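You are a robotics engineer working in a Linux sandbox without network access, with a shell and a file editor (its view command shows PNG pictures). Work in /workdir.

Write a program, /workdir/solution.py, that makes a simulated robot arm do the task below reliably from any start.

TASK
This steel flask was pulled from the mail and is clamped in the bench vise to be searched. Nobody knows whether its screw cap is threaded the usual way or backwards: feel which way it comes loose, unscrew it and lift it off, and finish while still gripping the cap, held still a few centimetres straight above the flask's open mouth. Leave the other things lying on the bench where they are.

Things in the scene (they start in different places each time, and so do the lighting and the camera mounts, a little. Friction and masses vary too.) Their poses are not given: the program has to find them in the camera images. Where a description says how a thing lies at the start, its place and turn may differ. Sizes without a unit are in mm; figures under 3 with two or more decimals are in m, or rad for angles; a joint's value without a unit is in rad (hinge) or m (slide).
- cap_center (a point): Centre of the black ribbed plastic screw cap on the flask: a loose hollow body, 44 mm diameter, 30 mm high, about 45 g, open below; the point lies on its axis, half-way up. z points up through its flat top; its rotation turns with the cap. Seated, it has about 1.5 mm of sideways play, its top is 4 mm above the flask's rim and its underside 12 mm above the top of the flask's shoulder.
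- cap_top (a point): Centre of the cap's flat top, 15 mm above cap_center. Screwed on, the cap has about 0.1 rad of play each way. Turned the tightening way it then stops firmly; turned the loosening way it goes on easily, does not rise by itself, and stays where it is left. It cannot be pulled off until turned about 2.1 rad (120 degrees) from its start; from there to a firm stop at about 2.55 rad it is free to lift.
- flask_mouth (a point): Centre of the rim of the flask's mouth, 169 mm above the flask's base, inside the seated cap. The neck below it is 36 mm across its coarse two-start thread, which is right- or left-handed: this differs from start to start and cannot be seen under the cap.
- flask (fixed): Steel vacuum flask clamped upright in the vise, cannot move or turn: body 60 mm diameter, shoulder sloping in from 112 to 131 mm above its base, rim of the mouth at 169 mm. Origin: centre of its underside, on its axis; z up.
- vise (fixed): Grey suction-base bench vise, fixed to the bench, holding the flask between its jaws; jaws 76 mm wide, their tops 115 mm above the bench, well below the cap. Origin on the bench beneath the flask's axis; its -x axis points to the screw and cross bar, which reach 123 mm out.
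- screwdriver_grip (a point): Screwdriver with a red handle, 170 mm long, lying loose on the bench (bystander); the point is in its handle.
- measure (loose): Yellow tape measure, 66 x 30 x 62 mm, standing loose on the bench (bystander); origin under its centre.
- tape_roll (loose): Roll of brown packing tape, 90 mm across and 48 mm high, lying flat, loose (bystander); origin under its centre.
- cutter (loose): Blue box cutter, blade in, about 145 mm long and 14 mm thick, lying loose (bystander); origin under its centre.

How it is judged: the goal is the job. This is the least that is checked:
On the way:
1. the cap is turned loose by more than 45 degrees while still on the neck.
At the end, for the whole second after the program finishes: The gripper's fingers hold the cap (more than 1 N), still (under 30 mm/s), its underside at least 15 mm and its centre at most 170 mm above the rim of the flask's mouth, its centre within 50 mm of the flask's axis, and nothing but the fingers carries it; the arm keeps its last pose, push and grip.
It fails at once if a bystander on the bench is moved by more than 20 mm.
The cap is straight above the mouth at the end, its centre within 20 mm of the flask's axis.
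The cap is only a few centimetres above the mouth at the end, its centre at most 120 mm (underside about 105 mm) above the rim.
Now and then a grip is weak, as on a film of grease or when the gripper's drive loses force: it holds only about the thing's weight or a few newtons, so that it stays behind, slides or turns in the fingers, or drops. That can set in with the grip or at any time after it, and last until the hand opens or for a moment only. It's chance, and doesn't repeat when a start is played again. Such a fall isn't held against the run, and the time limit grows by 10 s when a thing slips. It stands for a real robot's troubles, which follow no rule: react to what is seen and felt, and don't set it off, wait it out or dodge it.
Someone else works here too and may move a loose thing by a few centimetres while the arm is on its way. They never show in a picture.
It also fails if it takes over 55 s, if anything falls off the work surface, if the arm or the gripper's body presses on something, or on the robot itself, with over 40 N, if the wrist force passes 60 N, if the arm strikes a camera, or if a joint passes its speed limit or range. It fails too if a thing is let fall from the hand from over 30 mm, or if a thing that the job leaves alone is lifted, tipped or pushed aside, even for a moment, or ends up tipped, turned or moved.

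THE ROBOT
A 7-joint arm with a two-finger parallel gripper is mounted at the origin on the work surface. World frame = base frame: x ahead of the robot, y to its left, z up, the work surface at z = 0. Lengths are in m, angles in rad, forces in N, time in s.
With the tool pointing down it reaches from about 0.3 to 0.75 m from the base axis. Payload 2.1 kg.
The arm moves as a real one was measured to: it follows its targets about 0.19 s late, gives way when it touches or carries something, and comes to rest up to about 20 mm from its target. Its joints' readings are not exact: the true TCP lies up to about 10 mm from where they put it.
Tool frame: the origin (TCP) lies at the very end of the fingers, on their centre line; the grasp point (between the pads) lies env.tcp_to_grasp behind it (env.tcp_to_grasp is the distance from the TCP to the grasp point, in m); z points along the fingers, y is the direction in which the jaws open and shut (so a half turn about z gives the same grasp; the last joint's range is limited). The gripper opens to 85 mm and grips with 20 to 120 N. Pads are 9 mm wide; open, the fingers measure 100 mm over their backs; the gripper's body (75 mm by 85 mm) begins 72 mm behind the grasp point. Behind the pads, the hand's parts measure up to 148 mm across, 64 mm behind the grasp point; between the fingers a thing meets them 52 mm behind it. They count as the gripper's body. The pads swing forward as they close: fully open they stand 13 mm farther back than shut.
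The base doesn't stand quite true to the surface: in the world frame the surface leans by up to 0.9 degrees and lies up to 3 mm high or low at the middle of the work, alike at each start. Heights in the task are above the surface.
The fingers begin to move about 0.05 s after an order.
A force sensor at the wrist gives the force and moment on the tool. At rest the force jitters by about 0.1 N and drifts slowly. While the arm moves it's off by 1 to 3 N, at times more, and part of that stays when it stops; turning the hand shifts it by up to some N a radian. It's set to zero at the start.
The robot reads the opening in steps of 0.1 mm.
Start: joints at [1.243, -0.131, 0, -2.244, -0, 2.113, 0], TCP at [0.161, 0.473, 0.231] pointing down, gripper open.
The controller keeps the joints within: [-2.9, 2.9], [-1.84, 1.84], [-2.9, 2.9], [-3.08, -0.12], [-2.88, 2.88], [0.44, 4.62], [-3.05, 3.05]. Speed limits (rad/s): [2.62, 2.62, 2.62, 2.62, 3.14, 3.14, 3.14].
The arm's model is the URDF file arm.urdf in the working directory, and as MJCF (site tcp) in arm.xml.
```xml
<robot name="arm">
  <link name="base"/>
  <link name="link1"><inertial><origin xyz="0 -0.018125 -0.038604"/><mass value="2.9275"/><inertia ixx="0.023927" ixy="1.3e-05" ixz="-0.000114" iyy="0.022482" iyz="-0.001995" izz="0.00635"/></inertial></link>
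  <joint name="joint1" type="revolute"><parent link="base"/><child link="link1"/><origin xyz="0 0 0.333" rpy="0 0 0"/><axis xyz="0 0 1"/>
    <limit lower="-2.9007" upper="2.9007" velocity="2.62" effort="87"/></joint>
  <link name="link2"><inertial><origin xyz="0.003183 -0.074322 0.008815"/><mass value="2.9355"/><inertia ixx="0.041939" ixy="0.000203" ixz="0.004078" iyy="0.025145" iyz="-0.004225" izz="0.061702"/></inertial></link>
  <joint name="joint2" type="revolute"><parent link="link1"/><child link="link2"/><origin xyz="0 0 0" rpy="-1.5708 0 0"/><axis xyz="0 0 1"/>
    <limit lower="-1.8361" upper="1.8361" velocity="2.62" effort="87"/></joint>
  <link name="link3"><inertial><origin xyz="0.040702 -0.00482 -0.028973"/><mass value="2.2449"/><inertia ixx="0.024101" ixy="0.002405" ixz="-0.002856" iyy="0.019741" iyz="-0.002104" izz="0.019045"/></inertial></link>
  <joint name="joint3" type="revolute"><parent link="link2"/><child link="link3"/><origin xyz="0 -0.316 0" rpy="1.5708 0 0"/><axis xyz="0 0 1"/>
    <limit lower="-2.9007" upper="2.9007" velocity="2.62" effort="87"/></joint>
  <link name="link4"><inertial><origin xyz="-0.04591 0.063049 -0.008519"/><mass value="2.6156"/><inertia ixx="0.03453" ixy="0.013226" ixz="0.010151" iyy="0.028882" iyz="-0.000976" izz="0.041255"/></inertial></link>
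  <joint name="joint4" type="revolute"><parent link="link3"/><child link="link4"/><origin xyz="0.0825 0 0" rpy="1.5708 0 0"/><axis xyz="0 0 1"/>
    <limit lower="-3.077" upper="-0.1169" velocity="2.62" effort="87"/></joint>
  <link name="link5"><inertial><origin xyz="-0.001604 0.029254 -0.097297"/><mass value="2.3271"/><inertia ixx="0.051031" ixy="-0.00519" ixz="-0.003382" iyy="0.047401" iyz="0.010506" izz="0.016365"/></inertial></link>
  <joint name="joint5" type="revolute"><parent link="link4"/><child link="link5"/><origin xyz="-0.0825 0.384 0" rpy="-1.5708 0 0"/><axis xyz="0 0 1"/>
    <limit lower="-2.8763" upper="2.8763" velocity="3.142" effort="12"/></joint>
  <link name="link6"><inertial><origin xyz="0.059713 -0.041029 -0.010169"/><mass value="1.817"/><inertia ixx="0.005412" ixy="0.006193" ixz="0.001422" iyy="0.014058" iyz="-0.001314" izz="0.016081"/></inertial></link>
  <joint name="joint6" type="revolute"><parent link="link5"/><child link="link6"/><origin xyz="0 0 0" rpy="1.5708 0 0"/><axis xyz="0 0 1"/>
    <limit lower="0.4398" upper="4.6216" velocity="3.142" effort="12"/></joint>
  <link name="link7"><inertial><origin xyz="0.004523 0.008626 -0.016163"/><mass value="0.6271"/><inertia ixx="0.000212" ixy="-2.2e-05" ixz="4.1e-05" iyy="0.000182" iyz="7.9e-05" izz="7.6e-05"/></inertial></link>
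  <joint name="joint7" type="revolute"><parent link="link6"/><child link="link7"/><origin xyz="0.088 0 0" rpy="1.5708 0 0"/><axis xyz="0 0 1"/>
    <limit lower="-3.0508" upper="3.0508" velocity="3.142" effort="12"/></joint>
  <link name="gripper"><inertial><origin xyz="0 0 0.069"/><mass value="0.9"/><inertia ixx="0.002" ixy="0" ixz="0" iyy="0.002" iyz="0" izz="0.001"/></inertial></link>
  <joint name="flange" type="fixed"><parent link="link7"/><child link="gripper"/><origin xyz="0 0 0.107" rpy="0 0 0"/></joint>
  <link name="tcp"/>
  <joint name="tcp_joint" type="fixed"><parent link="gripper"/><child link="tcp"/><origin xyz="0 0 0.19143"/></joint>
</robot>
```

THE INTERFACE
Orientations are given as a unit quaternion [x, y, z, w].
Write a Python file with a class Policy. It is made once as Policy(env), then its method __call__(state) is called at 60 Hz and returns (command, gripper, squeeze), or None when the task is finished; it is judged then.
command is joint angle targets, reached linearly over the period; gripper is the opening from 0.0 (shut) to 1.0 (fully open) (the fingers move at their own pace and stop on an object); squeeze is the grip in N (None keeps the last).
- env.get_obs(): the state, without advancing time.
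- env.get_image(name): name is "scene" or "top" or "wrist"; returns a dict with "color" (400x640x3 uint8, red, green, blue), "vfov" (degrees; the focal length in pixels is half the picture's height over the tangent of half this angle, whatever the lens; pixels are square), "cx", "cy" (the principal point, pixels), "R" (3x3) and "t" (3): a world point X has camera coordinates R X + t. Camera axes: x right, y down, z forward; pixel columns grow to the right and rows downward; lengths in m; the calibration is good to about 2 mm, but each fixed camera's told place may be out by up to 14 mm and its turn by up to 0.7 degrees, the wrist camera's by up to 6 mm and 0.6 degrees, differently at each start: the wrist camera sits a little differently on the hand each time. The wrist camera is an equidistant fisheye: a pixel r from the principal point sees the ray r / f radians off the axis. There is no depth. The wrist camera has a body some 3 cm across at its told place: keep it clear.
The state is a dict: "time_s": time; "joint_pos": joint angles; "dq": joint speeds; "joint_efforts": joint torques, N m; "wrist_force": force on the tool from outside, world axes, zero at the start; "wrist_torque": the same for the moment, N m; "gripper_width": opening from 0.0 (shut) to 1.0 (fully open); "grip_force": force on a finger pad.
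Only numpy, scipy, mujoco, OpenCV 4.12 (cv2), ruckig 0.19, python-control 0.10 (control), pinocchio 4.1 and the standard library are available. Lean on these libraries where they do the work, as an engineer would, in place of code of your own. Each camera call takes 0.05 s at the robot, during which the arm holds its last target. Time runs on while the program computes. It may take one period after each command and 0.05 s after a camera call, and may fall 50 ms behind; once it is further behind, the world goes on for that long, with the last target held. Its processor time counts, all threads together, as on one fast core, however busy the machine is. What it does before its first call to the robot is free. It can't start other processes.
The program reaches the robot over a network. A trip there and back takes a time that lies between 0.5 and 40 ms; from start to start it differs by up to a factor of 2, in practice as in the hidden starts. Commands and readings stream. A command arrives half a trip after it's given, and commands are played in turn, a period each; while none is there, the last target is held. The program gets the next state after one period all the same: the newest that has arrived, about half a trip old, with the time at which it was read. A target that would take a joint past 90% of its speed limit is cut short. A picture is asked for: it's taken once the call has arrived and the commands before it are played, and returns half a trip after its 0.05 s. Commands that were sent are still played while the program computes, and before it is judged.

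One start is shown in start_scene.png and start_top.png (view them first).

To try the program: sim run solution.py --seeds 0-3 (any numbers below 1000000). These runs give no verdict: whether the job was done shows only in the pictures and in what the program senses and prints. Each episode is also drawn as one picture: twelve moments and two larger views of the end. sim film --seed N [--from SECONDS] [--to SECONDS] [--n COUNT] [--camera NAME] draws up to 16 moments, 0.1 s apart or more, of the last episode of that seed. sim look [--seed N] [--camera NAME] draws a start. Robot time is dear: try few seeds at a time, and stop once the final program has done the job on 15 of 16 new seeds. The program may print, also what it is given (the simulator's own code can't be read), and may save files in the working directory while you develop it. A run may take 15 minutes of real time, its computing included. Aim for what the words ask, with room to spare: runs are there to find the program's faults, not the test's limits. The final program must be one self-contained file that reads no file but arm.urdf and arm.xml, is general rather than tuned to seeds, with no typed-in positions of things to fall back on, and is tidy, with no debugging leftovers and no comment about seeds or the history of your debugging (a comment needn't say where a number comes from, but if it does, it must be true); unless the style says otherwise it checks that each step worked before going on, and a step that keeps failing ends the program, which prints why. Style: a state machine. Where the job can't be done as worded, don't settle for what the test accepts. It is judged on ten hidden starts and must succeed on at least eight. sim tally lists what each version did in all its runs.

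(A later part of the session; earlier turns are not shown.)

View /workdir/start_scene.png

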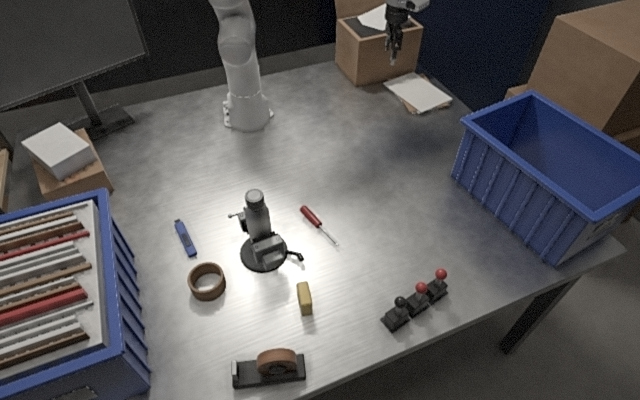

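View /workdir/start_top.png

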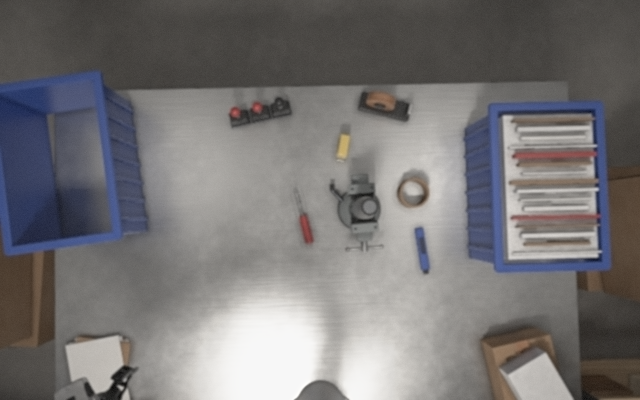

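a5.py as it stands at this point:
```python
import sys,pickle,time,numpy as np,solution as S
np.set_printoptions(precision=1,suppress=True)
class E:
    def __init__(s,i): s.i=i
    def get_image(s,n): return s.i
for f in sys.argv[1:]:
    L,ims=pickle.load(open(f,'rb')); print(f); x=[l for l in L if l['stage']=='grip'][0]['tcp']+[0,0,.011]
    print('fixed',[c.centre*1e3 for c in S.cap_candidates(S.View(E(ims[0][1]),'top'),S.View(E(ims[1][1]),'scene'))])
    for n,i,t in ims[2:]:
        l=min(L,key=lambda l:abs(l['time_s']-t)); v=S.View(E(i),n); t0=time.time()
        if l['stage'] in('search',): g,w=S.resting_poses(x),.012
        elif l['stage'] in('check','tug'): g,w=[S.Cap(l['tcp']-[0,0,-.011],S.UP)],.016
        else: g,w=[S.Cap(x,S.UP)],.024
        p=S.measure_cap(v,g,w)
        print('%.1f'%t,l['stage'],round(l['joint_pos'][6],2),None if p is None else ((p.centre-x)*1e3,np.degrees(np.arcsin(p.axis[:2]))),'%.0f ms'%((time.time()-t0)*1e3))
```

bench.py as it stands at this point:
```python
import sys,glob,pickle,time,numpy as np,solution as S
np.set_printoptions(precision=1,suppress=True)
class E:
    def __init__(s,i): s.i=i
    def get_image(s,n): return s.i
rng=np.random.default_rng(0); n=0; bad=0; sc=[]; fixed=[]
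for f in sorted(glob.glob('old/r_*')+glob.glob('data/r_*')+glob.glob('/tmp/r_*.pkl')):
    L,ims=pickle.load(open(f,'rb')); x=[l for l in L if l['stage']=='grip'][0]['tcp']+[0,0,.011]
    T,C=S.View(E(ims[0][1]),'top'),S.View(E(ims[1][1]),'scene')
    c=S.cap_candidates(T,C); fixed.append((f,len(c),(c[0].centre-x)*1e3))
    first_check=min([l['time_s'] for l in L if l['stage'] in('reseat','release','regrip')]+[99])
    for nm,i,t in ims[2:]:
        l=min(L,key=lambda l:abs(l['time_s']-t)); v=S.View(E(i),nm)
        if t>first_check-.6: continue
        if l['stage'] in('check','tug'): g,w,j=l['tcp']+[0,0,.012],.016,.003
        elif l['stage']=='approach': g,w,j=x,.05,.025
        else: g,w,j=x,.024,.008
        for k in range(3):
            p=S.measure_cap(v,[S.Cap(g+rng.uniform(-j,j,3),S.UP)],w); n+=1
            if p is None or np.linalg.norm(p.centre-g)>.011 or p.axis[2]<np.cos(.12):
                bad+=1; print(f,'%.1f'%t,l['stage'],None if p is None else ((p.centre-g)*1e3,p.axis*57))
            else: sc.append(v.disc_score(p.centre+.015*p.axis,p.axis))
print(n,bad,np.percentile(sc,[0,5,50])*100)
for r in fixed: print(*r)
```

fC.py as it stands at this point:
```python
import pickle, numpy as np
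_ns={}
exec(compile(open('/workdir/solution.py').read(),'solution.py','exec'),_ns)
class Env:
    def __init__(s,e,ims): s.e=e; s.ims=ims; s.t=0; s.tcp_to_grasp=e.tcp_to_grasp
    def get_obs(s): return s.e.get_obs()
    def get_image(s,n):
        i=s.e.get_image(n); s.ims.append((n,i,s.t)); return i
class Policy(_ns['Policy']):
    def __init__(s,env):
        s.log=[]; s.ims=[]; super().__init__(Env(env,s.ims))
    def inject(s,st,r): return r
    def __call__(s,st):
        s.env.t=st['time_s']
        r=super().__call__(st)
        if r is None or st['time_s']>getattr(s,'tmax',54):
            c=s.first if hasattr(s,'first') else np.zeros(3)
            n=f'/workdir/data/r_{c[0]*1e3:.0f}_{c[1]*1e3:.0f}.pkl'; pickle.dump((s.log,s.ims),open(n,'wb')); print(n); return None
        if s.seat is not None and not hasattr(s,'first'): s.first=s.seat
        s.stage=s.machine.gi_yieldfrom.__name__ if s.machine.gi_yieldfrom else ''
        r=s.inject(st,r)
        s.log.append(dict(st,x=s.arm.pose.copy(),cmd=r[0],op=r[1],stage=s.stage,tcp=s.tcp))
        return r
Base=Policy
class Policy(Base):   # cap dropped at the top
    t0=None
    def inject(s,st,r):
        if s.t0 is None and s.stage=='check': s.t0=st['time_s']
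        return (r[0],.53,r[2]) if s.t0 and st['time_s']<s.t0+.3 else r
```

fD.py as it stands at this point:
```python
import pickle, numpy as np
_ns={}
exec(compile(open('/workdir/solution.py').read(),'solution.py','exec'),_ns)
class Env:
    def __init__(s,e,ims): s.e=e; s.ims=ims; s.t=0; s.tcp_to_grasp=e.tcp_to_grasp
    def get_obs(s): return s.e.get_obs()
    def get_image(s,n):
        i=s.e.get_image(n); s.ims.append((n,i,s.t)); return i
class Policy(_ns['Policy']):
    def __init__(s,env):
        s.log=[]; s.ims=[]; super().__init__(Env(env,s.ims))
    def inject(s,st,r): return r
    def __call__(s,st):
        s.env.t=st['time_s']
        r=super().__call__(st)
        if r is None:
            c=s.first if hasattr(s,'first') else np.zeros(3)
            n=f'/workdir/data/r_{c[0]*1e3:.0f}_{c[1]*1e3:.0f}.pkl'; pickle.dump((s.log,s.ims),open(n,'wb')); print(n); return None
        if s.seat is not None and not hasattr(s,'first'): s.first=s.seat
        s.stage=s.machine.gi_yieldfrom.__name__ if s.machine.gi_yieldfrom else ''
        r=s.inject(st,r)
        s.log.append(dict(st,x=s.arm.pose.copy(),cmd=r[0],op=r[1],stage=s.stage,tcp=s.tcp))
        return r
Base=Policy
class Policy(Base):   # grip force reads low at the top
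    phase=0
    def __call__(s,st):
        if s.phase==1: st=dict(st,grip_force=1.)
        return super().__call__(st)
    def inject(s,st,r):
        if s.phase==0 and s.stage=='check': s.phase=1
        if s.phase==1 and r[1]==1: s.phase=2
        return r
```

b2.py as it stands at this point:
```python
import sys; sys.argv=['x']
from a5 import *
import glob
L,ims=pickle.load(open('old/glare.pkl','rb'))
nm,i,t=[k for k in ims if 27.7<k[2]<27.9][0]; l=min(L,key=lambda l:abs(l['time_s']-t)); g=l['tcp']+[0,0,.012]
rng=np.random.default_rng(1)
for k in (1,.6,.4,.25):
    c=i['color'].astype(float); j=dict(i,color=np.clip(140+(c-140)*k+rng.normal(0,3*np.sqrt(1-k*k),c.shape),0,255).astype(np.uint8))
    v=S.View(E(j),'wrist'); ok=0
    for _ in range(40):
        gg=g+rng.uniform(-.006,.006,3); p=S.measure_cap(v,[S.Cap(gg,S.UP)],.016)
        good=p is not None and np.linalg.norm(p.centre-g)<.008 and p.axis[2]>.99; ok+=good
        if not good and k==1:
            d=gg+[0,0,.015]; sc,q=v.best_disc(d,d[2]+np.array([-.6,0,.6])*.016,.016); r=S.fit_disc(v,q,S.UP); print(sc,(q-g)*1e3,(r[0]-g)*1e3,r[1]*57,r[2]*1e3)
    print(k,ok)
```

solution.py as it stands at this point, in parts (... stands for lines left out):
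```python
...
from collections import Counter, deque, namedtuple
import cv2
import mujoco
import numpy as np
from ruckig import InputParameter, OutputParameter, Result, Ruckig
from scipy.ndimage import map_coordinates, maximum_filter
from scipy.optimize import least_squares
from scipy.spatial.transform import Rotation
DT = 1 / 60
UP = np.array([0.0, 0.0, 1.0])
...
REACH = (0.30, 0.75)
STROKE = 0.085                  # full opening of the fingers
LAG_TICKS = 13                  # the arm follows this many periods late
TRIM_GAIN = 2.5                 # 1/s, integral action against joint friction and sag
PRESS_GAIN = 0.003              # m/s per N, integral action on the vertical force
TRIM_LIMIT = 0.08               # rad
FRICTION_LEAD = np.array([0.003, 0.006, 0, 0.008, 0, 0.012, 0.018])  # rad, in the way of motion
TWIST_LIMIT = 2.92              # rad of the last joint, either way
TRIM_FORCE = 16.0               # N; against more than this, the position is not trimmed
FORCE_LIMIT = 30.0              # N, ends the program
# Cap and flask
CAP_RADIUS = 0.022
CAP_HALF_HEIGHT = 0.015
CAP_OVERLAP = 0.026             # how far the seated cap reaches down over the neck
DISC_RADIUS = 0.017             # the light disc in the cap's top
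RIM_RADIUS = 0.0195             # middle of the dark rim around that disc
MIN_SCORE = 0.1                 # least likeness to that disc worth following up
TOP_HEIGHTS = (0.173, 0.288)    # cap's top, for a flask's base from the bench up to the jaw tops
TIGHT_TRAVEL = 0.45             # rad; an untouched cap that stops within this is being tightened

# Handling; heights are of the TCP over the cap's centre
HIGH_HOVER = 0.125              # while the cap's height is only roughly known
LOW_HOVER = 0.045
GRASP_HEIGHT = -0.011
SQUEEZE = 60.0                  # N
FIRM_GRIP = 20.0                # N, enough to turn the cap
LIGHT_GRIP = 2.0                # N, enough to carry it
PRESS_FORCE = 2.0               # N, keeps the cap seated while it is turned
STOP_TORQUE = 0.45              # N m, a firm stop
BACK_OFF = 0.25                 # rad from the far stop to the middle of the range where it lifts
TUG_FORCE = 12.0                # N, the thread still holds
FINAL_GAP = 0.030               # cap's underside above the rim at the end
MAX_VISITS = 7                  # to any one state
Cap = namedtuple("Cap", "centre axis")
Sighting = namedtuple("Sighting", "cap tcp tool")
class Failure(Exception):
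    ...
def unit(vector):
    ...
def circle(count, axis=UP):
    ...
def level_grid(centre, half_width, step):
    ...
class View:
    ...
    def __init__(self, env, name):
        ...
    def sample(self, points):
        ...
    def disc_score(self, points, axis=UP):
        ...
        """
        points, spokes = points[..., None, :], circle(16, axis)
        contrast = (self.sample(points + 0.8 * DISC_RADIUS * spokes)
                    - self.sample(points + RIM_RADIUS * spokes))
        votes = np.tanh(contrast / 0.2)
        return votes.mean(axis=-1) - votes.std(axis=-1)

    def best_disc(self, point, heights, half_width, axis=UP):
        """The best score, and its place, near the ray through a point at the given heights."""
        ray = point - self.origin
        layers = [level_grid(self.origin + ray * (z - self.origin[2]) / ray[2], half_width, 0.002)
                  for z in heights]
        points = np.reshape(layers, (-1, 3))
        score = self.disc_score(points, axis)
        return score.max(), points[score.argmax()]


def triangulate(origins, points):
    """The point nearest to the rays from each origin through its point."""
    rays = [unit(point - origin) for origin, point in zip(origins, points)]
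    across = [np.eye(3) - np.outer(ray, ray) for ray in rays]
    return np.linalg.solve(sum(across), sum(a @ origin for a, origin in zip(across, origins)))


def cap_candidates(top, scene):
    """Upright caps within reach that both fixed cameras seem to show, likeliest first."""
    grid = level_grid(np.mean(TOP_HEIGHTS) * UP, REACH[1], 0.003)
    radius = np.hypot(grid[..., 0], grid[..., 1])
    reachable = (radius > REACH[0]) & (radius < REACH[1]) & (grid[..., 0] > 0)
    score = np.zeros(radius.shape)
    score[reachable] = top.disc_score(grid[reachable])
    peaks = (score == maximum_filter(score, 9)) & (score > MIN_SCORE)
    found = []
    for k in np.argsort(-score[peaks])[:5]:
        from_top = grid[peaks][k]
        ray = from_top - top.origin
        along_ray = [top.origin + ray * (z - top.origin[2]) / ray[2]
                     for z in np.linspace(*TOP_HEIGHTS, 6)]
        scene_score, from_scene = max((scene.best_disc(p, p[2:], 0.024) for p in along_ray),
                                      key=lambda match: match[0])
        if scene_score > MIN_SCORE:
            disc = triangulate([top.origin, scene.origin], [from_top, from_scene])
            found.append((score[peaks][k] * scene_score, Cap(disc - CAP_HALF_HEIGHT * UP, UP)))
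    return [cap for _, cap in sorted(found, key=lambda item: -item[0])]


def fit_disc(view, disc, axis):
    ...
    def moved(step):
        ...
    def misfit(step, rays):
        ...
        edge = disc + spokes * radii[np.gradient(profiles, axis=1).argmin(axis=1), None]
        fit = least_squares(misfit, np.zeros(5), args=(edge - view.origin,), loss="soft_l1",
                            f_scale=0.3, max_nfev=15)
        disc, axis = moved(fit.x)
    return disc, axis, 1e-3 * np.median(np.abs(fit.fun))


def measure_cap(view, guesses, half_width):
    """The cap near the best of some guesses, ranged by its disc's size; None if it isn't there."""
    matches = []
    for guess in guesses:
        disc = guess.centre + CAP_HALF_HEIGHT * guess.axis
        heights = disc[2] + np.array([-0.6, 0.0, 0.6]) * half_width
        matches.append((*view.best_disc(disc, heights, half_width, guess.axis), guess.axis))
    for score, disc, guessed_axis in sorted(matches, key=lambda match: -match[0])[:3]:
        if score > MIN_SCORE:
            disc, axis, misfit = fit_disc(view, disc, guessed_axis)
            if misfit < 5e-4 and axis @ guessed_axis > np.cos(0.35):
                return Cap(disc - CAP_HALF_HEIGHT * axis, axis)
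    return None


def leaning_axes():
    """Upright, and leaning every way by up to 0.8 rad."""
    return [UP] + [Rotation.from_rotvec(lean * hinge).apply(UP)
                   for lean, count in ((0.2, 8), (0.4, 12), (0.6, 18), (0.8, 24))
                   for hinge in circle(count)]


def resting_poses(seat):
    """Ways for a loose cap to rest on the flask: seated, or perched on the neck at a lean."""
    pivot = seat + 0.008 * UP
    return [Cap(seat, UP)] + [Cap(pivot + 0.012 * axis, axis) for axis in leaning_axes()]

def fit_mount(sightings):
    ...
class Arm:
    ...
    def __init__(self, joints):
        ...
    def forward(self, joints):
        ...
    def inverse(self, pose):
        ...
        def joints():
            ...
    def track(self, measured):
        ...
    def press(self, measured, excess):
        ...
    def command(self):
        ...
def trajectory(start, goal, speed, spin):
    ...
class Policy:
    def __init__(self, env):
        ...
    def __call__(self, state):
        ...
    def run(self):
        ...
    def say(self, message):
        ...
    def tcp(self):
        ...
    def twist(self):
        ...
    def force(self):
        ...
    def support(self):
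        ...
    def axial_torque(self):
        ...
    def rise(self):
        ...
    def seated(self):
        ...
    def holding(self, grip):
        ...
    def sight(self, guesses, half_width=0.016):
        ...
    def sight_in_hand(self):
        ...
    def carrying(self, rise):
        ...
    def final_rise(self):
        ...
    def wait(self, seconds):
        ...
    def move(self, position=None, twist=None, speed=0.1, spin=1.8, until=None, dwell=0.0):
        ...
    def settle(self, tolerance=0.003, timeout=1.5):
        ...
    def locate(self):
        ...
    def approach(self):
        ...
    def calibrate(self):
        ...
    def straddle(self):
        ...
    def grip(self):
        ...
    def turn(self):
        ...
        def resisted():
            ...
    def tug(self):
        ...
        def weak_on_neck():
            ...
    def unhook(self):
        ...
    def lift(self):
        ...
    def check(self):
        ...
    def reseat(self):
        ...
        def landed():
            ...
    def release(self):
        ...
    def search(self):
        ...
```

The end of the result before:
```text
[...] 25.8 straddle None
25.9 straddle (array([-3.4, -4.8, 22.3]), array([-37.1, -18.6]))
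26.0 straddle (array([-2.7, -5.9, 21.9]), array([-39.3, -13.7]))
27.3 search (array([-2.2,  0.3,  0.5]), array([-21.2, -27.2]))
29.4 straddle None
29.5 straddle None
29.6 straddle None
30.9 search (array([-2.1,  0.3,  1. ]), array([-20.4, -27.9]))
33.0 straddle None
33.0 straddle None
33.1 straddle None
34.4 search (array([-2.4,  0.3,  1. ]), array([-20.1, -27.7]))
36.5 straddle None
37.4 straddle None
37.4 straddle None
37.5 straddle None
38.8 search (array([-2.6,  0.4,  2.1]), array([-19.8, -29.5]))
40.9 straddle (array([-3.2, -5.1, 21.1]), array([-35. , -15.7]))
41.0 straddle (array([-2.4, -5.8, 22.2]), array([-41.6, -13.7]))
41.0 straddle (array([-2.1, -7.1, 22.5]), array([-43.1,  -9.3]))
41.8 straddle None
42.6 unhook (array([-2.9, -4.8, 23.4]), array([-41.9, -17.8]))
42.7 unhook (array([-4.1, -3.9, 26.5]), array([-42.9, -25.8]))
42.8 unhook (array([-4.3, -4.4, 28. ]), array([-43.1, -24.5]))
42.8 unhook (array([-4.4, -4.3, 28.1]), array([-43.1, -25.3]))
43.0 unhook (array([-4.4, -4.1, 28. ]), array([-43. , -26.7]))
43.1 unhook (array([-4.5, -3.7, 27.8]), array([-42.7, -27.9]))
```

```bash
cd /workdir; python - <<'E'
s=open('solution.py').read()
a=s.index("def measure_cap"); b=s.index("def leaning_axes")
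s=s[:a]+'''def measure_cap(view, guesses, half_width):
    """The cap near the best of some guesses, ranged by its disc's size; None if it isn't there.

    In glare the cap's outer edge can pass for a nearer disc, so the farthest good fit is taken.
    """
    found = []
    for shift in (-0.6 * half_width, 0.0, 0.6 * half_width):
        matches = []
        for centre, axis in guesses:
            disc = centre + CAP_HALF_HEIGHT * axis
            disc = view.at_height(disc, disc[2] + shift)
            matches.append((*view.best_disc(disc, half_width, axis), axis))
        score, disc, guessed_axis = max(matches, key=lambda match: match[0])
        if score > MIN_SCORE:
            disc, axis, misfit = fit_disc(view, disc, guessed_axis)
            if misfit < 5e-4 and axis @ guessed_axis > np.cos(0.35):
                found.append((view.disc_score(disc, axis), Cap(disc - CAP_HALF_HEIGHT * axis, axis)))
    good = [cap for score, cap in found if score > SURE_SCORE]
    return max(good, key=lambda cap: np.linalg.norm(cap.centre - view.origin), default=None)


'''+s[b:]
a=s.index("    def best_disc"); b=s.index("def triangulate")
s=s[:a]+'''    def best_disc(self, point, half_width, axis=UP):
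        """The best score, and its place, in a level square round a point."""
        points = level_grid(point, half_width, 0.002).reshape(-1, 3)
        score = self.disc_score(points, axis)
        return score.max(), points[score.argmax()]

    def at_height(self, point, height):
        """Where the ray through a point meets a given height."""
        ray = point - self.origin
        return self.origin + ray * (height - self.origin[2]) / ray[2]


'''+s[b:]
a=s.index("        ray = from_top - top.origin"); b=s.index("        if scene_score >")
s=s[:a]+'''        matches = [scene.best_disc(top.at_height(from_top, height), 0.024)
                   for height in np.linspace(*TOP_HEIGHTS, 6)]
        scene_score, from_scene = max(matches, key=lambda match: match[0])
'''+s[b:]
s=s.replace("TOP_HEIGHTS =","SURE_SCORE = 0.3                # and least for a fitted disc to be believed\nTOP_HEIGHTS =",1)
open('solution.py','w').write(s)
E
cat > b3.py <<'E'
import sys; sys.argv=['x']
from a5 import *
L,ims=pickle.load(open('old/perch.pkl','rb')); seat=[l for l in L if l['stage']=='grip'][0]['tcp']+[0,0,.011]; cap=None
for n,i,t in ims:
    if 22.5<t<43.5:
        l=min(L,key=lambda l:abs(l['time_s']-t)); v=S.View(E(i),n); t0=time.time()
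        p=S.measure_cap(v,S.resting_poses(seat),.012) if l['stage']=='search' else S.measure_cap(v,[cap],.016)
        cap=p or cap; print('%.1f'%t,l['stage'],None if p is None else ((p.centre-seat)*1e3,np.degrees(np.arcsin(p.axis[:2]))),round(time.time()-t0,2))
E
cp data/r_436_35.pkl old/perch.pkl; python b3.py; python bench.py | grep -v 'pkl [0-9] \[' | grep -v 610_-91; python a5.py /tmp/r_*.pkl | grep search; sed -i 's/if not good and k==1/if False/' b2.py; python b2.py
```

```text
22.7 search (array([-11.1,  -3.8,   1.8]), array([-19. , -28.3])) 0.16
25.8 straddle (array([-2.1,  2.7,  0.9]), array([-18.5, -29.4])) 0.05
25.9 straddle (array([-2.1,  2.6,  1.3]), array([-18.5, -29.7])) 0.05
26.0 straddle (array([-2.1,  2.8,  0.8]), array([-18.4, -29.5])) 0.05
27.3 search (array([-2.3,  0.3,  0.5]), array([-20.9, -27.5])) 0.15
29.4 straddle (array([-1.2,  2.3,  1.2]), array([-20.8, -28. ])) 0.05
29.5 straddle (array([-1.2,  2.2,  1. ]), array([-20.7, -27.9])) 0.05
29.6 straddle (array([-1.5,  2.3,  0.7]), array([-19., -28.])) 0.05
30.9 search (array([-2.4,  0.4,  0.9]), array([-19. , -28.7])) 0.14
33.0 straddle (array([-2. ,  2.6,  1.2]), array([-18.8, -29.4])) 0.05
33.0 straddle (array([-1.8,  2.6,  1.2]), array([-19.2, -29.1])) 0.05
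33.1 straddle (array([-2. ,  2.6,  1. ]), array([-18.7, -29.4])) 0.05
34.4 search (array([-2.4,  0.3,  1. ]), array([-20.1, -27.7])) 0.15
36.5 straddle (array([-1.8,  2.4,  1.2]), array([-19. , -28.6])) 0.05
37.4 straddle (array([-1.8,  2.4,  1.7]), array([-19.4, -29.3])) 0.05
37.4 straddle (array([-1.8,  2.3,  1.7]), array([-19.6, -29.1])) 0.05
37.5 straddle (array([-1.8,  2.3,  2.1]), array([-20.2, -29.9])) 0.05
38.8 search (array([-2.6,  0.4,  1.9]), array([-19.6, -29.2])) 0.15
40.9 straddle (array([-1.6,  2.7,  1.3]), array([-19.8, -30.1])) 0.06
41.0 straddle (array([-1.6,  2.5,  0.9]), array([-19.5, -28.6])) 0.05
41.0 straddle (array([-1.8,  2.5,  1.3]), array([-19. , -29.3])) 0.05
41.8 straddle (array([-1.9,  2.3,  1.5]), array([-19.1, -29. ])) 0.05
42.6 unhook (array([-1.5,  2.3,  1. ]), array([-19.7, -28.5])) 0.05
42.7 unhook (array([-1.4,  2.3,  1.3]), array([-20.3, -28.9])) 0.05
42.8 unhook (array([-1.6,  2.3,  1.5]), array([-20.1, -28.7])) 0.05
42.8 unhook (array([-1.6,  2.3,  1.4]), array([-19.9, -29. ])) 0.05
43.0 unhook (array([-1.5,  2.4,  1.3]), array([-20.1, -29.1])) 0.05
43.1 unhook (array([-1.4,  2.4,  1.6]), array([-21.1, -29.2])) 0.05
old/r_575_-73.pkl 4.1 approach (array([  2.3, -10.6,  -6.7]), array([-0.8,  2.3, 56.9]))
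old/r_575_-73.pkl 4.1 approach (array([  2.3, -10.6,  -6.7]), array([-0.9,  2.5, 56.9]))
old/r_575_-73.pkl 4.1 approach (array([  2.3, -10.4,  -6.2]), array([-0.7,  2. , 57. ]))
507 24 [59.2 86.6 97.8]
27.1 search -0.01 None 140 ms
27.2 search -0.0 None 133 ms
23.2 search -0.01 (array([0.8, 4.9, 3.3]), array([-4. , 19.5])) 138 ms
23.3 search -0.0 (array([0.7, 4.6, 3.7]), array([-4. , 20.5])) 139 ms
23.0 search 0.0 (array([-0.5,  1.7,  4.5]), array([-5.3, 22.1])) 140 ms
23.1 search -0.0 (array([-0.6,  1.7,  5. ]), array([-5.9, 22.1])) 145 ms
21.4 search -0.0 (array([ 1. , -1.2, -3. ]), array([-1.5,  0.5])) 144 ms
35.6 search -0.0 (array([  2.5, -10.5,   5. ]), array([ 14.5, -42.2])) 130 ms
35.6 search -0.0 (array([  2.3, -10.4,   5.8]), array([ 14.9, -42.1])) 132 ms
1 40
0.6 40
0.4 40
0.25 0
```

```bash
cd /workdir; sed -i 's/^SURE_SCORE = 0.3 /SURE_SCORE = 0.2 /' solution.py; python a5.py /tmp/r_494*.pkl | grep search; mv data/r_* old/; sim run fC.py --seeds 11; sim run fD.py --seeds 14; awk 'length>100{print FILENAME": "FNR}' solution.py; cat solution.py
```

```text
27.1 search -0.01 None 138 ms
27.2 search -0.0 None 133 ms
seed 11: ran (55.39 s, 0.66 s of it while the program computed)
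  peaks (forces smoothed over 0.04 s; joint_speed as a share of its limit): {'wrist_N': 17.32, 'joint_speed': 0.58}
  printed:
      8.8 s  cap at [0.4354 0.0344 0.2197], wrist camera off by [-6.5  2.2] mm
     12.3 s  no firm grip on the cap
     14.7 s  weak grip: 0.00 rad turned without feeling a stop
     21.7 s  firm stop after 2.55 rad anticlockwise
     25.6 s  the cap is not held
     27.3 s  the cap perches at 34 degrees
     33.9 s  the perched cap is caught on the neck
     36.8 s  the cap perches at 41 degrees
     42.3 s  the perched cap is caught on the neck
     45.1 s  the cap perches at 44 degrees
     49.7 s  the perched cap is caught on the neck
     52.5 s  the cap perches at 48 degrees
    /workdir/data/r_435_34.pkl
seed 11 drawn, picture: /workdir/pics/film_39_11.png
1 run
seed 14: ran (39.23 s, 0.24 s of it while the program computed)
  peaks (forces smoothed over 0.04 s; joint_speed as a share of its limit): {'wrist_N': 7.63, 'joint_speed': 0.58}
  printed:
      8.9 s  cap at [0.5599 0.014  0.2214], wrist camera off by [-4.2  1. ] mm
     17.4 s  firm stop after 2.62 rad anticlockwise
     21.2 s  the cap is not held
     31.0 s  no firm grip on the cap
     34.1 s  firm stop after 0.33 rad anticlockwise
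     37.9 s  done: cap held 31 mm above the rim, 1.7 mm off the axis
    /workdir/data/r_560_14.pkl
seed 14 drawn, picture: /workdir/pics/film_40_14.png
1 run
solution.py: 208
solution.py: 505
"""Unscrew the cap of a clamped flask, whichever hand its thread has, and hold it above the mouth.

A state machine. Each state is a generator that yields once per control period and returns the
next state:

    locate -> approach -> calibrate -> straddle -> grip -> turn <-> tug -> lift -> check

When the grip weakens or the cap is lost:

    reseat -> release [-> search] -> straddle -> grip -> turn       (cap seated)
                                                      -> unhook     (cap perched on the neck)

The cap is recognised by the light disc set into its dark top. Which way it loosens is felt from
the firm stops at both ends of its travel and from whether it follows a gentle pull.
"""
from collections import Counter, deque, namedtuple

import cv2
import mujoco
import numpy as np
from ruckig import InputParameter, OutputParameter, Result, Ruckig
from scipy.ndimage import map_coordinates, maximum_filter
from scipy.optimize import least_squares
from scipy.spatial.transform import Rotation

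DT = 1 / 60
UP = np.array([0.0, 0.0, 1.0])

# Robot
REACH = (0.30, 0.75)
STROKE = 0.085                  # full opening of the fingers
LAG_TICKS = 13                  # the arm follows this many periods late
TRIM_GAIN = 2.5                 # 1/s, integral action against joint friction and sag
PRESS_GAIN = 0.003              # m/s per N, integral action on the vertical force
TRIM_LIMIT = 0.08               # rad
FRICTION_LEAD = np.array([0.003, 0.006, 0, 0.008, 0, 0.012, 0.018])  # rad, in the way of motion
TWIST_LIMIT = 2.92              # rad of the last joint, either way
TRIM_FORCE = 16.0               # N; against more than this, the position is not trimmed
FORCE_LIMIT = 30.0              # N, ends the program

# Cap and flask
CAP_RADIUS = 0.022
CAP_HALF_HEIGHT = 0.015
CAP_OVERLAP = 0.026             # how far the seated cap reaches down over the neck
DISC_RADIUS = 0.017             # the light disc in the cap's top
RIM_RADIUS = 0.0195             # middle of the dark rim around that disc
MIN_SCORE = 0.1                 # least likeness to that disc worth following up
SURE_SCORE = 0.2                # and least for a fitted disc to be believed
TOP_HEIGHTS = (0.173, 0.288)    # cap's top, for a flask's base from the bench up to the jaw tops
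TIGHT_TRAVEL = 0.45             # rad; an untouched cap that stops within this is being tightened

# Handling; heights are of the TCP over the cap's centre
HIGH_HOVER = 0.125              # while the cap's height is only roughly known
LOW_HOVER = 0.045
GRASP_HEIGHT = -0.011
SQUEEZE = 60.0                  # N
FIRM_GRIP = 20.0                # N, enough to turn the cap
LIGHT_GRIP = 2.0                # N, enough to carry it
PRESS_FORCE = 2.0               # N, keeps the cap seated while it is turned
STOP_TORQUE = 0.45              # N m, a firm stop
BACK_OFF = 0.25                 # rad from the far stop to the middle of the range where it lifts
TUG_FORCE = 12.0                # N, the thread still holds
FINAL_GAP = 0.030               # cap's underside above the rim at the end
MAX_VISITS = 7                  # to any one state

Cap = namedtuple("Cap", "centre axis")
Sighting = namedtuple("Sighting", "cap tcp tool")


class Failure(Exception):
    """A step cannot be completed; the message says why."""


# ---------------------------------------------------------------------------------- vision

def unit(vector):
    return np.asarray(vector) / np.linalg.norm(vector)


def circle(count, axis=UP):
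    """Unit vectors spread evenly round an axis."""
    angle = np.linspace(0, 2 * np.pi, count, endpoint=False)
    first = unit(np.cross([0, 1, 0], axis))
    return np.outer(np.cos(angle), first) + np.outer(np.sin(angle), np.cross(axis, first))


def level_grid(centre, half_width, step):
    """A square, horizontal grid of points, of shape (n, n, 3)."""
    x, y = np.meshgrid(*[np.arange(-half_width, half_width + step / 2, step)] * 2)
    return centre + np.stack([x, y, np.zeros_like(x)], axis=-1)


class View:
    """One picture, as log brightness that can be sampled at world points."""

    def __init__(self, env, name):
        image = env.get_image(name)
        self.fisheye = name == "wrist"
        self.rotation, self.shift = np.asarray(image["R"]), np.asarray(image["t"])
        self.origin = -self.rotation.T @ self.shift
        self.centre = image["cx"], image["cy"]
        self.focal = image["color"].shape[0] / 2 / np.tan(np.radians(image["vfov"]) / 2)
        grey = cv2.cvtColor(image["color"], cv2.COLOR_RGB2GRAY).astype(np.float32)
        self.brightness = cv2.GaussianBlur(np.log(grey + 10), (0, 0), 0.8 if self.fisheye else 0.5)

    def sample(self, points):
        x, y, z = np.moveaxis(points @ self.rotation.T + self.shift, -1, 0)
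        off_axis = np.maximum(np.hypot(x, y), 1e-9)
        scale = self.focal * (np.arctan2(off_axis, z) / off_axis if self.fisheye else 1 / z)
        pixels = [self.centre[1] + scale * y, self.centre[0] + scale * x]
        return map_coordinates(self.brightness, pixels, order=1, mode="nearest")

    def disc_score(self, points, axis=UP):
        """How much each point looks like the middle of a light disc in a dark rim, up to 1.

        The contrast saturates, so that a faint rim all round beats a strong edge on one side.
        """
        points, spokes = points[..., None, :], circle(16, axis)
        contrast = (self.sample(points + 0.8 * DISC_RADIUS * spokes)
                    - self.sample(points + RIM_RADIUS * spokes))
        votes = np.tanh(contrast / 0.2)
        return votes.mean(axis=-1) - votes.std(axis=-1)

    def best_disc(self, point, half_width, axis=UP):
        """The best score, and its place, in a level square round a point."""
        points = level_grid(point, half_width, 0.002).reshape(-1, 3)
        score = self.disc_score(points, axis)
        return score.max(), points[score.argmax()]

    def at_height(self, point, height):
        """Where the ray through a point meets a given height."""
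        ray = point - self.origin
        return self.origin + ray * (height - self.origin[2]) / ray[2]


def triangulate(origins, points):
    """The point nearest to the rays from each origin through its point."""
    rays = [unit(point - origin) for origin, point in zip(origins, points)]
    across = [np.eye(3) - np.outer(ray, ray) for ray in rays]
    return np.linalg.solve(sum(across), sum(a @ origin for a, origin in zip(across, origins)))


def cap_candidates(top, scene):
    """Upright caps within reach that both fixed cameras seem to show, likeliest first."""
    grid = level_grid(np.mean(TOP_HEIGHTS) * UP, REACH[1], 0.003)
    radius = np.hypot(grid[..., 0], grid[..., 1])
    reachable = (radius > REACH[0]) & (radius < REACH[1]) & (grid[..., 0] > 0)
    score = np.zeros(radius.shape)
    score[reachable] = top.disc_score(grid[reachable])
    peaks = (score == maximum_filter(score, 9)) & (score > MIN_SCORE)
    found = []
    for k in np.argsort(-score[peaks])[:5]:
        from_top = grid[peaks][k]
        matches = [scene.best_disc(top.at_height(from_top, height), 0.024)
                   for height in np.linspace(*TOP_HEIGHTS, 6)]
        scene_score, from_scene = max(matches, key=lambda match: match[0])
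        if scene_score > MIN_SCORE:
            disc = triangulate([top.origin, scene.origin], [from_top, from_scene])
            found.append((score[peaks][k] * scene_score, Cap(disc - CAP_HALF_HEIGHT * UP, UP)))
    return [cap for _, cap in sorted(found, key=lambda item: -item[0])]


def fit_disc(view, disc, axis):
    """Refine a disc's place and axis from its edge; also returns the edge's median misfit.

    Seen face on, the edge says little about the axis, so the given axis is kept as a weak prior.
    """
    prior = axis
    radii = DISC_RADIUS + np.arange(-0.0035, 0.003, 0.0001)

    def moved(step):
        """Steps are in mm and in 0.05 rad, small enough to stay clear of the mirrored pose."""
        return disc + 1e-3 * step[:3], unit(axis + 0.05 * step[3:] @ circle(4, axis)[:2])

    def misfit(step, rays):
        centre, normal = moved(step)
        to_disc = centre - view.origin
        hits = rays * (to_disc @ normal / (rays @ normal))[:, None]
        edge_error = 1e3 * (np.linalg.norm(hits - to_disc, axis=1) - DISC_RADIUS)
        return np.append(edge_error, 6.0 * (normal - prior))

    for _ in range(3):
        spokes = circle(48, axis)
        profiles = view.sample(disc + spokes[:, None] * radii[:, None])
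        edge = disc + spokes * radii[np.gradient(profiles, axis=1).argmin(axis=1), None]
        fit = least_squares(misfit, np.zeros(5), args=(edge - view.origin,), loss="soft_l1",
                            f_scale=0.3, max_nfev=15)
        disc, axis = moved(fit.x)
    return disc, axis, 1e-3 * np.median(np.abs(fit.fun))


def measure_cap(view, guesses, half_width):
    """The cap near the best of some guesses, ranged by its disc's size; None if it isn't there.

    In glare the cap's outer edge can pass for a nearer disc, so the farthest good fit is taken.
    """
    found = []
    for shift in (-0.6 * half_width, 0.0, 0.6 * half_width):
        matches = []
        for centre, axis in guesses:
            disc = centre + CAP_HALF_HEIGHT * axis
            disc = view.at_height(disc, disc[2] + shift)
            matches.append((*view.best_disc(disc, half_width, axis), axis))
        score, disc, guessed_axis = max(matches, key=lambda match: match[0])
        if score > MIN_SCORE:
            disc, axis, misfit = fit_disc(view, disc, guessed_axis)
            if misfit < 5e-4 and axis @ guessed_axis > np.cos(0.35):
                found.append((view.disc_score(disc, axis), Cap(disc - CAP_HALF_HEIGHT * axis, axis)))
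    good = [cap for score, cap in found if score > SURE_SCORE]
    return max(good, key=lambda cap: np.linalg.norm(cap.centre - view.origin), default=None)


def leaning_axes():
    """Upright, and leaning every way by up to 0.8 rad."""
    return [UP] + [Rotation.from_rotvec(lean * hinge).apply(UP)
                   for lean, count in ((0.2, 8), (0.4, 12), (0.6, 18), (0.8, 24))
                   for hinge in circle(count)]


def resting_poses(seat):
    """Ways for a loose cap to rest on the flask: seated, or perched on the neck at a lean."""
    pivot = seat + 0.008 * UP
    return [Cap(seat, UP)] + [Cap(pivot + 0.012 * axis, axis) for axis in leaning_axes()]


def fit_mount(sightings):
    """The cap's centre and the wrist camera's sideways error, from sightings at several twists."""
    rows = np.vstack([np.hstack([np.eye(3), -seen.tool[:, :2]]) for seen in sightings])
    centres = np.concatenate([seen.cap.centre for seen in sightings])
    solution = np.linalg.lstsq(rows, centres, rcond=None)[0]
    misfit = np.abs(rows @ solution - centres).reshape(-1, 3)[:, :2].max()
    return solution[:3], np.append(solution[3:], 0.0), misfit


# ---------------------------------------------------------------------------------- motion

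class Arm:
    """Holds the tool pointing down at a reference pose [x, y, z, angle of the last joint]."""

    def __init__(self, joints):
        self.model = mujoco.MjModel.from_xml_path("arm.xml")
        self.data = mujoco.MjData(self.model)
        self.site = self.model.site("tcp").id
        self.pose = np.append(self.forward(joints)[0], joints[6])
        self.history = deque([np.array(joints)] * LAG_TICKS, LAG_TICKS)
        self.trim = np.zeros(7)         # added to the joint targets
        self.heading = np.zeros(7)      # the way each joint last moved, from -1 to 1

    def forward(self, joints):
        self.data.qpos[:] = joints
        mujoco.mj_kinematics(self.model, self.data)
        site = self.data.site(self.site)
        return site.xpos.copy(), site.xmat.reshape(3, 3).copy()

    def inverse(self, pose):
        """Joints for a pose near the last one, with the whole arm in one vertical plane."""
        shoulder, elbow = self.history[-1][[1, 3]]

        def joints():
            return np.array([np.arctan2(pose[1], pose[0]), shoulder, 0, elbow, 0,
                             shoulder - elbow, pose[3]])

        jacobian = np.zeros((3, 7))
        for _ in range(3):
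            error = pose[:3] - self.forward(joints())[0]
            mujoco.mj_comPos(self.model, self.data)
            mujoco.mj_jacSite(self.model, self.data, jacobian, None, self.site)
            planar = jacobian[:, [1, 3]] + np.outer(jacobian[:, 5], [1, -1])
            shoulder, elbow = [shoulder, elbow] + np.linalg.lstsq(planar, error, rcond=None)[0]
        return joints()

    def track(self, measured):
        """Trim away the error in position."""
        error = np.clip(self.history[0] - measured, -0.02, 0.02)
        self.trim[:6] += TRIM_GAIN * DT * error[:6]

    def press(self, measured, excess):
        """Trim away an excess of downward push, without sinking far; give way sideways."""
        if excess > 0 or self.forward(measured)[0][2] > self.pose[2] - 0.002:
            risen = self.pose + [0, 0, PRESS_GAIN * DT * excess, 0]
            self.trim += self.inverse(risen) - self.inverse(self.pose)

    def command(self):
        joints = self.inverse(self.pose)
        self.heading = np.clip(self.heading + (joints - self.history[-1]) / 0.005, -1, 1)
        self.history.append(joints)
        self.trim = np.clip(self.trim, -TRIM_LIMIT, TRIM_LIMIT)
        return joints + self.trim + FRICTION_LEAD * self.heading
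< truncated lines 323-360 >
...all__(self, state):
        self.state = state
        self.wrenches.append(np.concatenate([state["wrist_force"], state["wrist_torque"]]))
        load = np.linalg.norm(self.force)
        if load > FORCE_LIMIT:
            self.say(f"giving up: the hand ran into something, with {load:.0f} N")
            return None
        try:
            next(self.machine)
        except StopIteration:
            return None
        if self.pressing:
            self.arm.press(state["joint_pos"], self.support - PRESS_FORCE)
        elif load < TRIM_FORCE:
            self.arm.track(state["joint_pos"])
        return self.arm.command(), self.opening, SQUEEZE

    def run(self):
        visits, step = Counter(), self.locate
        try:
            while step is not None:
                visits[step] += 1
                if visits[step] > MAX_VISITS:
                    raise Failure(f"'{step.__name__}' was tried {MAX_VISITS} times without success")
                step = yield from step()
        except Failure as reason:
            self.say(f"giving up: {reason}")

    def say(self, message):
        print(f"{self.state['time_s']:5.1f} s  {message}")

    # ---- senses

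    @property
    def tcp(self):
        return self.arm.forward(self.state["joint_pos"])[0]

    @property
    def twist(self):
        return self.state["joint_pos"][6]

    @property
    def force(self):
        return np.mean(self.wrenches, axis=0)[:3]

    @property
    def support(self):
        """Upward force on the gripped cap."""
        return self.force[2] - self.idle_force

    @property
    def axial_torque(self):
        """Moment on the tool about its own axis, signed like the last joint."""
        tool = self.arm.forward(self.state["joint_pos"])[1]
        return np.mean(self.wrenches, axis=0)[3:] @ tool[:, 2]

    @property
    def rise(self):
        """Height of the gripped cap above its seat."""
        return (self.tcp + self.grasp - self.seat)[2]

    @property
    def seated(self):
        """The cap, as last seen, sits upright and fully down on the neck."""
        return np.abs(self.cap.centre - self.seat).max() < 0.006 and self.cap.axis[2] > np.cos(0.2)

    def holding(self, grip):
        """The fingers stand a cap's width apart and press with at least this force."""
        width = self.state["gripper_width"] * STROKE
        return abs(width - 2 * CAP_RADIUS) < 0.007 and self.state["grip_force"] >= grip

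    def sight(self, guesses, half_width=0.016):
        """Look for the cap with the wrist camera and note it; returns a Sighting or None."""
        for _ in range(3):
            tcp, tool = self.arm.forward(self.state["joint_pos"])
            offset = tool @ self.mount
            cap = measure_cap(View(self.env, "wrist"),
                              [Cap(centre - offset, axis) for centre, axis in guesses], half_width)
            yield
            if cap is not None:
                self.cap = Cap(cap.centre + offset, cap.axis)
                return Sighting(self.cap, tcp, tool)
        return None

    def sight_in_hand(self):
        """Look for the cap between the fingers and note how it sits there."""
        centre = self.tcp + self.grasp
        seen = yield from self.sight([Cap(centre, self.cap.axis)])
        if seen is None and self.holding(0.0):
            seen = yield from self.sight([Cap(centre, axis) for axis in leaning_axes()], 0.012)
        if seen is not None:
            self.grasp = seen.cap.centre - seen.tcp
        return seen

    # ---- moves

    def carrying(self, rise):
        """The TCP position that puts the gripped cap straight above its seat by this much."""
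        return self.seat + rise * UP - self.grasp

    def final_rise(self):
        """The rise that leaves the wanted gap below the cap, however it leans."""
        return CAP_OVERLAP + FINAL_GAP + CAP_RADIUS * np.linalg.norm(self.cap.axis[:2])

    def wait(self, seconds):
        for _ in range(round(seconds / DT)):
            yield

    def move(self, position=None, twist=None, speed=0.1, spin=1.8, until=None, dwell=0.0):
        """Move, then dwell. Stops short where the arm is, and returns True, if until() holds."""
        goal = self.arm.pose.copy()
        if position is not None:
            goal[:3] = position
        if twist is not None:
            goal[3] = twist
        for pose in [*trajectory(self.arm.pose, goal, speed, spin), *[goal] * round(dwell / DT)]:
            self.arm.pose = pose.copy()
            yield
            if until is not None and until():
                if position is not None:
                    self.arm.pose[:3] = self.tcp
                if twist is not None:
                    self.arm.pose[3] = self.twist
                return True
        return False

    def settle(self, tolerance=0.003, timeout=1.5):
        """Wait until the arm rests near its reference; height counts half."""
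        yield from self.wait(0.3)
        for _ in range(round(timeout / DT)):
            near = np.linalg.norm((self.tcp - self.arm.pose[:3]) * [1, 1, 0.5]) < tolerance
            if near and np.abs(self.state["dq"]).max() < 0.03:
                return
            yield

    # ---- states

    def locate(self):
        """Find the cap roughly with the fixed cameras."""
        self.candidates = cap_candidates(View(self.env, "top"), View(self.env, "scene"))
        yield
        if not self.candidates:
            self.say("no cap seen by the fixed cameras")
            return self.locate
        return self.approach

    def approach(self):
        """Go well above the likeliest place, and confirm the cap with the wrist camera."""
        guess = self.candidates.pop(0)
        height = max(guess.centre[2] + HIGH_HOVER, TOP_HEIGHTS[1] + LOW_HOVER)
        yield from self.move([*self.arm.pose[:2], height], speed=0.3)
        yield from self.move([*guess.centre[:2], height], twist=1.2, speed=0.35)
        yield from self.settle(0.01)
        if (yield from self.sight([guess], 0.05)) is None:
            self.say(f"no cap near {guess.centre.round(3)}")
            return self.approach if self.candidates else self.locate
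        return self.calibrate

    def calibrate(self):
        """View the cap from three twists: the camera's mounting error turns with the hand."""
        hover, sightings = self.cap.centre + LOW_HOVER * UP, []
        for twist in (1.2, -1.2, 0.0):
            yield from self.move(hover, twist, speed=0.15)
            yield from self.settle(0.006)
            sightings.append((yield from self.sight([Cap(self.cap.centre, UP)], 0.024)))
        if any(seen is None for seen in sightings):
            self.say("lost sight of the cap")
            return self.calibrate
        centre, mount, misfit = fit_mount(sightings)
        if misfit > 0.002:
            self.say(f"the views of the cap disagree by {misfit * 1e3:.1f} mm")
            return self.calibrate
        self.cap, self.seat, self.mount = Cap(centre, UP), centre, mount
        self.say(f"cap at {centre.round(4)}, wrist camera off by {(mount[:2] * 1e3).round(1)} mm")
        return self.straddle

    def straddle(self):
        """Bring the open fingers round the cap and centre them on it by sight."""
        (x, y, _), (lean_x, lean_y, _) = self.cap
        across_lean = (np.arctan2(y, x) - np.arctan2(lean_y, lean_x) + np.pi / 2) % np.pi - np.pi / 2
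        yield from self.move([x, y, self.arm.pose[2]], 0.0 if self.seated else across_lean)
        rest = self.force
        for _ in range(4):
            if (yield from self.move(self.cap.centre + GRASP_HEIGHT * UP, speed=0.07, dwell=0.2,
                                     until=lambda: np.linalg.norm(self.force - rest) > 8.0)):
                self.say("touched something on the way down")
                return self.search
            yield from self.settle(0.001, timeout=0.8)
            seen = yield from self.sight([self.cap])
            if seen is None:
                self.say("the cap is not between the fingers")
                return self.search
            error = np.linalg.norm((self.cap.centre + GRASP_HEIGHT * UP - seen.tcp) * [1, 1, 0.3])
            if error < 0.0016:
                break
        if error > 0.003:
            self.say(f"still {error * 1e3:.1f} mm off the cap")
            return self.straddle
        if self.untouched:
            self.seat = self.cap.centre
        return self.grip

    def grip(self):
        """Close on the cap. One that only perches on the neck needs no turning."""
        self.idle_force, self.idle_torque = self.force[2], self.axial_torque
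        self.grasp, self.opening = self.cap.centre - self.tcp, 0.0
        yield from self.wait(0.7)
        if not self.holding(FIRM_GRIP if self.seated else LIGHT_GRIP):
            self.say("no firm grip on the cap")
            return self.release
        return self.turn if self.seated else self.unhook

    def turn(self):
        """Turn to a firm stop. One met at once on an untouched cap means the other way loosens."""
        start, probing = self.twist, self.untouched
        self.untouched, self.pressing = False, True

        def resisted():
            resistance = self.way * (self.idle_torque - self.axial_torque)
            return resistance > STOP_TORQUE or not self.holding(FIRM_GRIP)

        stopped = probing and (yield from self.move(twist=start + self.way * (TIGHT_TRAVEL + 0.1),
                                                    spin=0.4, until=resisted))
        if not stopped:
            stopped = yield from self.move(twist=self.way * TWIST_LIMIT, spin=0.7, until=resisted,
                                           dwell=0.3)
        travel = abs(self.twist - start)
        if not (stopped and self.holding(FIRM_GRIP)):
            self.say(f"weak grip: {travel:.2f} rad turned without feeling a stop")
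            return self.reseat
        sense = "clockwise" if self.way > 0 else "anticlockwise"
        self.say(f"firm stop after {travel:.2f} rad {sense}")
        if probing and travel < TIGHT_TRAVEL:
            self.way = -self.way
            return self.turn
        yield from self.move(twist=self.twist - self.way * BACK_OFF, spin=0.7, dwell=0.3)
        return self.tug

    def tug(self):
        """Pull gently up the neck. If the thread holds, that stop was the tight one."""
        yield from self.sight_in_hand()
        pose, trim = self.arm.pose.copy(), self.arm.trim.copy()
        self.pressing = False

        def weak_on_neck():
            return not self.holding(FIRM_GRIP) and self.rise < CAP_OVERLAP / 2

        stopped = yield from self.move(self.carrying(CAP_OVERLAP), speed=0.03, dwell=0.1,
                                       until=lambda: self.support < -TUG_FORCE or weak_on_neck())
        if not stopped and self.rise > CAP_OVERLAP / 2:
            return self.lift
        if weak_on_neck():
            self.say("weak grip during the pull")
            return self.reseat
        self.say("the cap does not follow the pull: turning the other way")
        self.arm.pose, self.arm.trim, self.way = pose, trim, -self.way
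        return self.turn

    def unhook(self):
        """Draw a perched cap off along its own axis: straight up, its lip catches on the thread."""
        yield from self.sight_in_hand()
        start = self.arm.pose[:3].copy()
        aside = start + 0.02 * self.cap.axis
        for goal in (aside, [*aside[:2], self.carrying(CAP_OVERLAP + FINAL_GAP / 2)[2]]):
            if (yield from self.move(goal, speed=0.03, dwell=0.2,
                                     until=lambda: self.support < -TUG_FORCE)):
                self.say("the perched cap is caught on the neck")
                yield from self.move(start, dwell=0.5)
                return self.release
        return self.lift

    def lift(self):
        """Raise the cap to its final place above the mouth."""
        yield from self.move(self.carrying(self.final_rise()), speed=0.05)
        yield from self.settle()
        return self.check

    def check(self):
        """Confirm by sight and feel that the cap is held, still, above the mouth."""
        first = yield from self.sight_in_hand()
        yield from self.wait(0.4)
        second = yield from self.sight_in_hand()
        if not self.holding(LIGHT_GRIP):
            self.say("the cap is not held")
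            return self.reseat
        if first is None or second is None:
            self.say("the cap is felt but not seen: looking from another side")
            yield from self.move(twist=self.twist - np.copysign(0.5, self.twist), dwell=0.4)
            return self.check
        before, after = (seen.cap.centre + CAP_HALF_HEIGHT * seen.cap.axis - seen.tcp
                         for seen in (first, second))
        if np.linalg.norm(after - before) > 0.0035:
            self.say("the cap is sliding in the fingers")
            return self.reseat
        offset = self.cap.centre - self.seat
        aside, shortfall = np.linalg.norm(offset[:2]), self.final_rise() - offset[2]
        if aside > 0.006 or abs(shortfall) > 0.005:
            self.say("the cap is not where it should be: correcting")
            return self.lift
        self.say(f"done: cap held {(FINAL_GAP - shortfall) * 1e3:.0f} mm above the rim, "
                 f"{aside * 1e3:.1f} mm off the axis")
        return None

    def reseat(self):
        """Put a raised cap fully back on the neck, where it can be let go without toppling."""
        if not self.holding(0.0) or self.rise < 0.004:
            return self.release
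        self.pressing = False

        def landed():
            return self.support > 5.0

        if self.rise > CAP_OVERLAP - 0.008:
            just_clear = self.carrying(self.final_rise() - FINAL_GAP + 0.005)
            if not (yield from self.move(just_clear, speed=0.05, until=landed)):
                yield from self.settle(0.001)
        yield from self.move(self.carrying(0.0), speed=0.025, dwell=0.3, until=landed)
        if self.rise > 0.006 and self.holding(LIGHT_GRIP):
            self.say("the cap caught on the neck, but is still held")
            return self.lift
        return self.release

    def release(self):
        """Let go; if the cap is seen seated, grip it afresh from here."""
        self.opening, self.pressing = 1.0, False
        yield from self.wait(0.6)
        seen = yield from self.sight([Cap(self.seat, UP)])
        return self.straddle if seen is not None and self.seated else self.search

    def search(self):
        """Back off above the flask and find how the cap rests on it."""
        yield from self.move(self.seat + (LOW_HOVER + 0.01) * UP)
        yield from self.settle()
        if (yield from self.sight(resting_poses(self.seat), 0.012)) is None:
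            raise Failure("the cap is no longer on the flask")
        lean = np.degrees(np.arccos(self.cap.axis[2]))
        self.say("the cap is seated" if self.seated else f"the cap perches at {lean:.0f} degrees")
        return self.straddle
```

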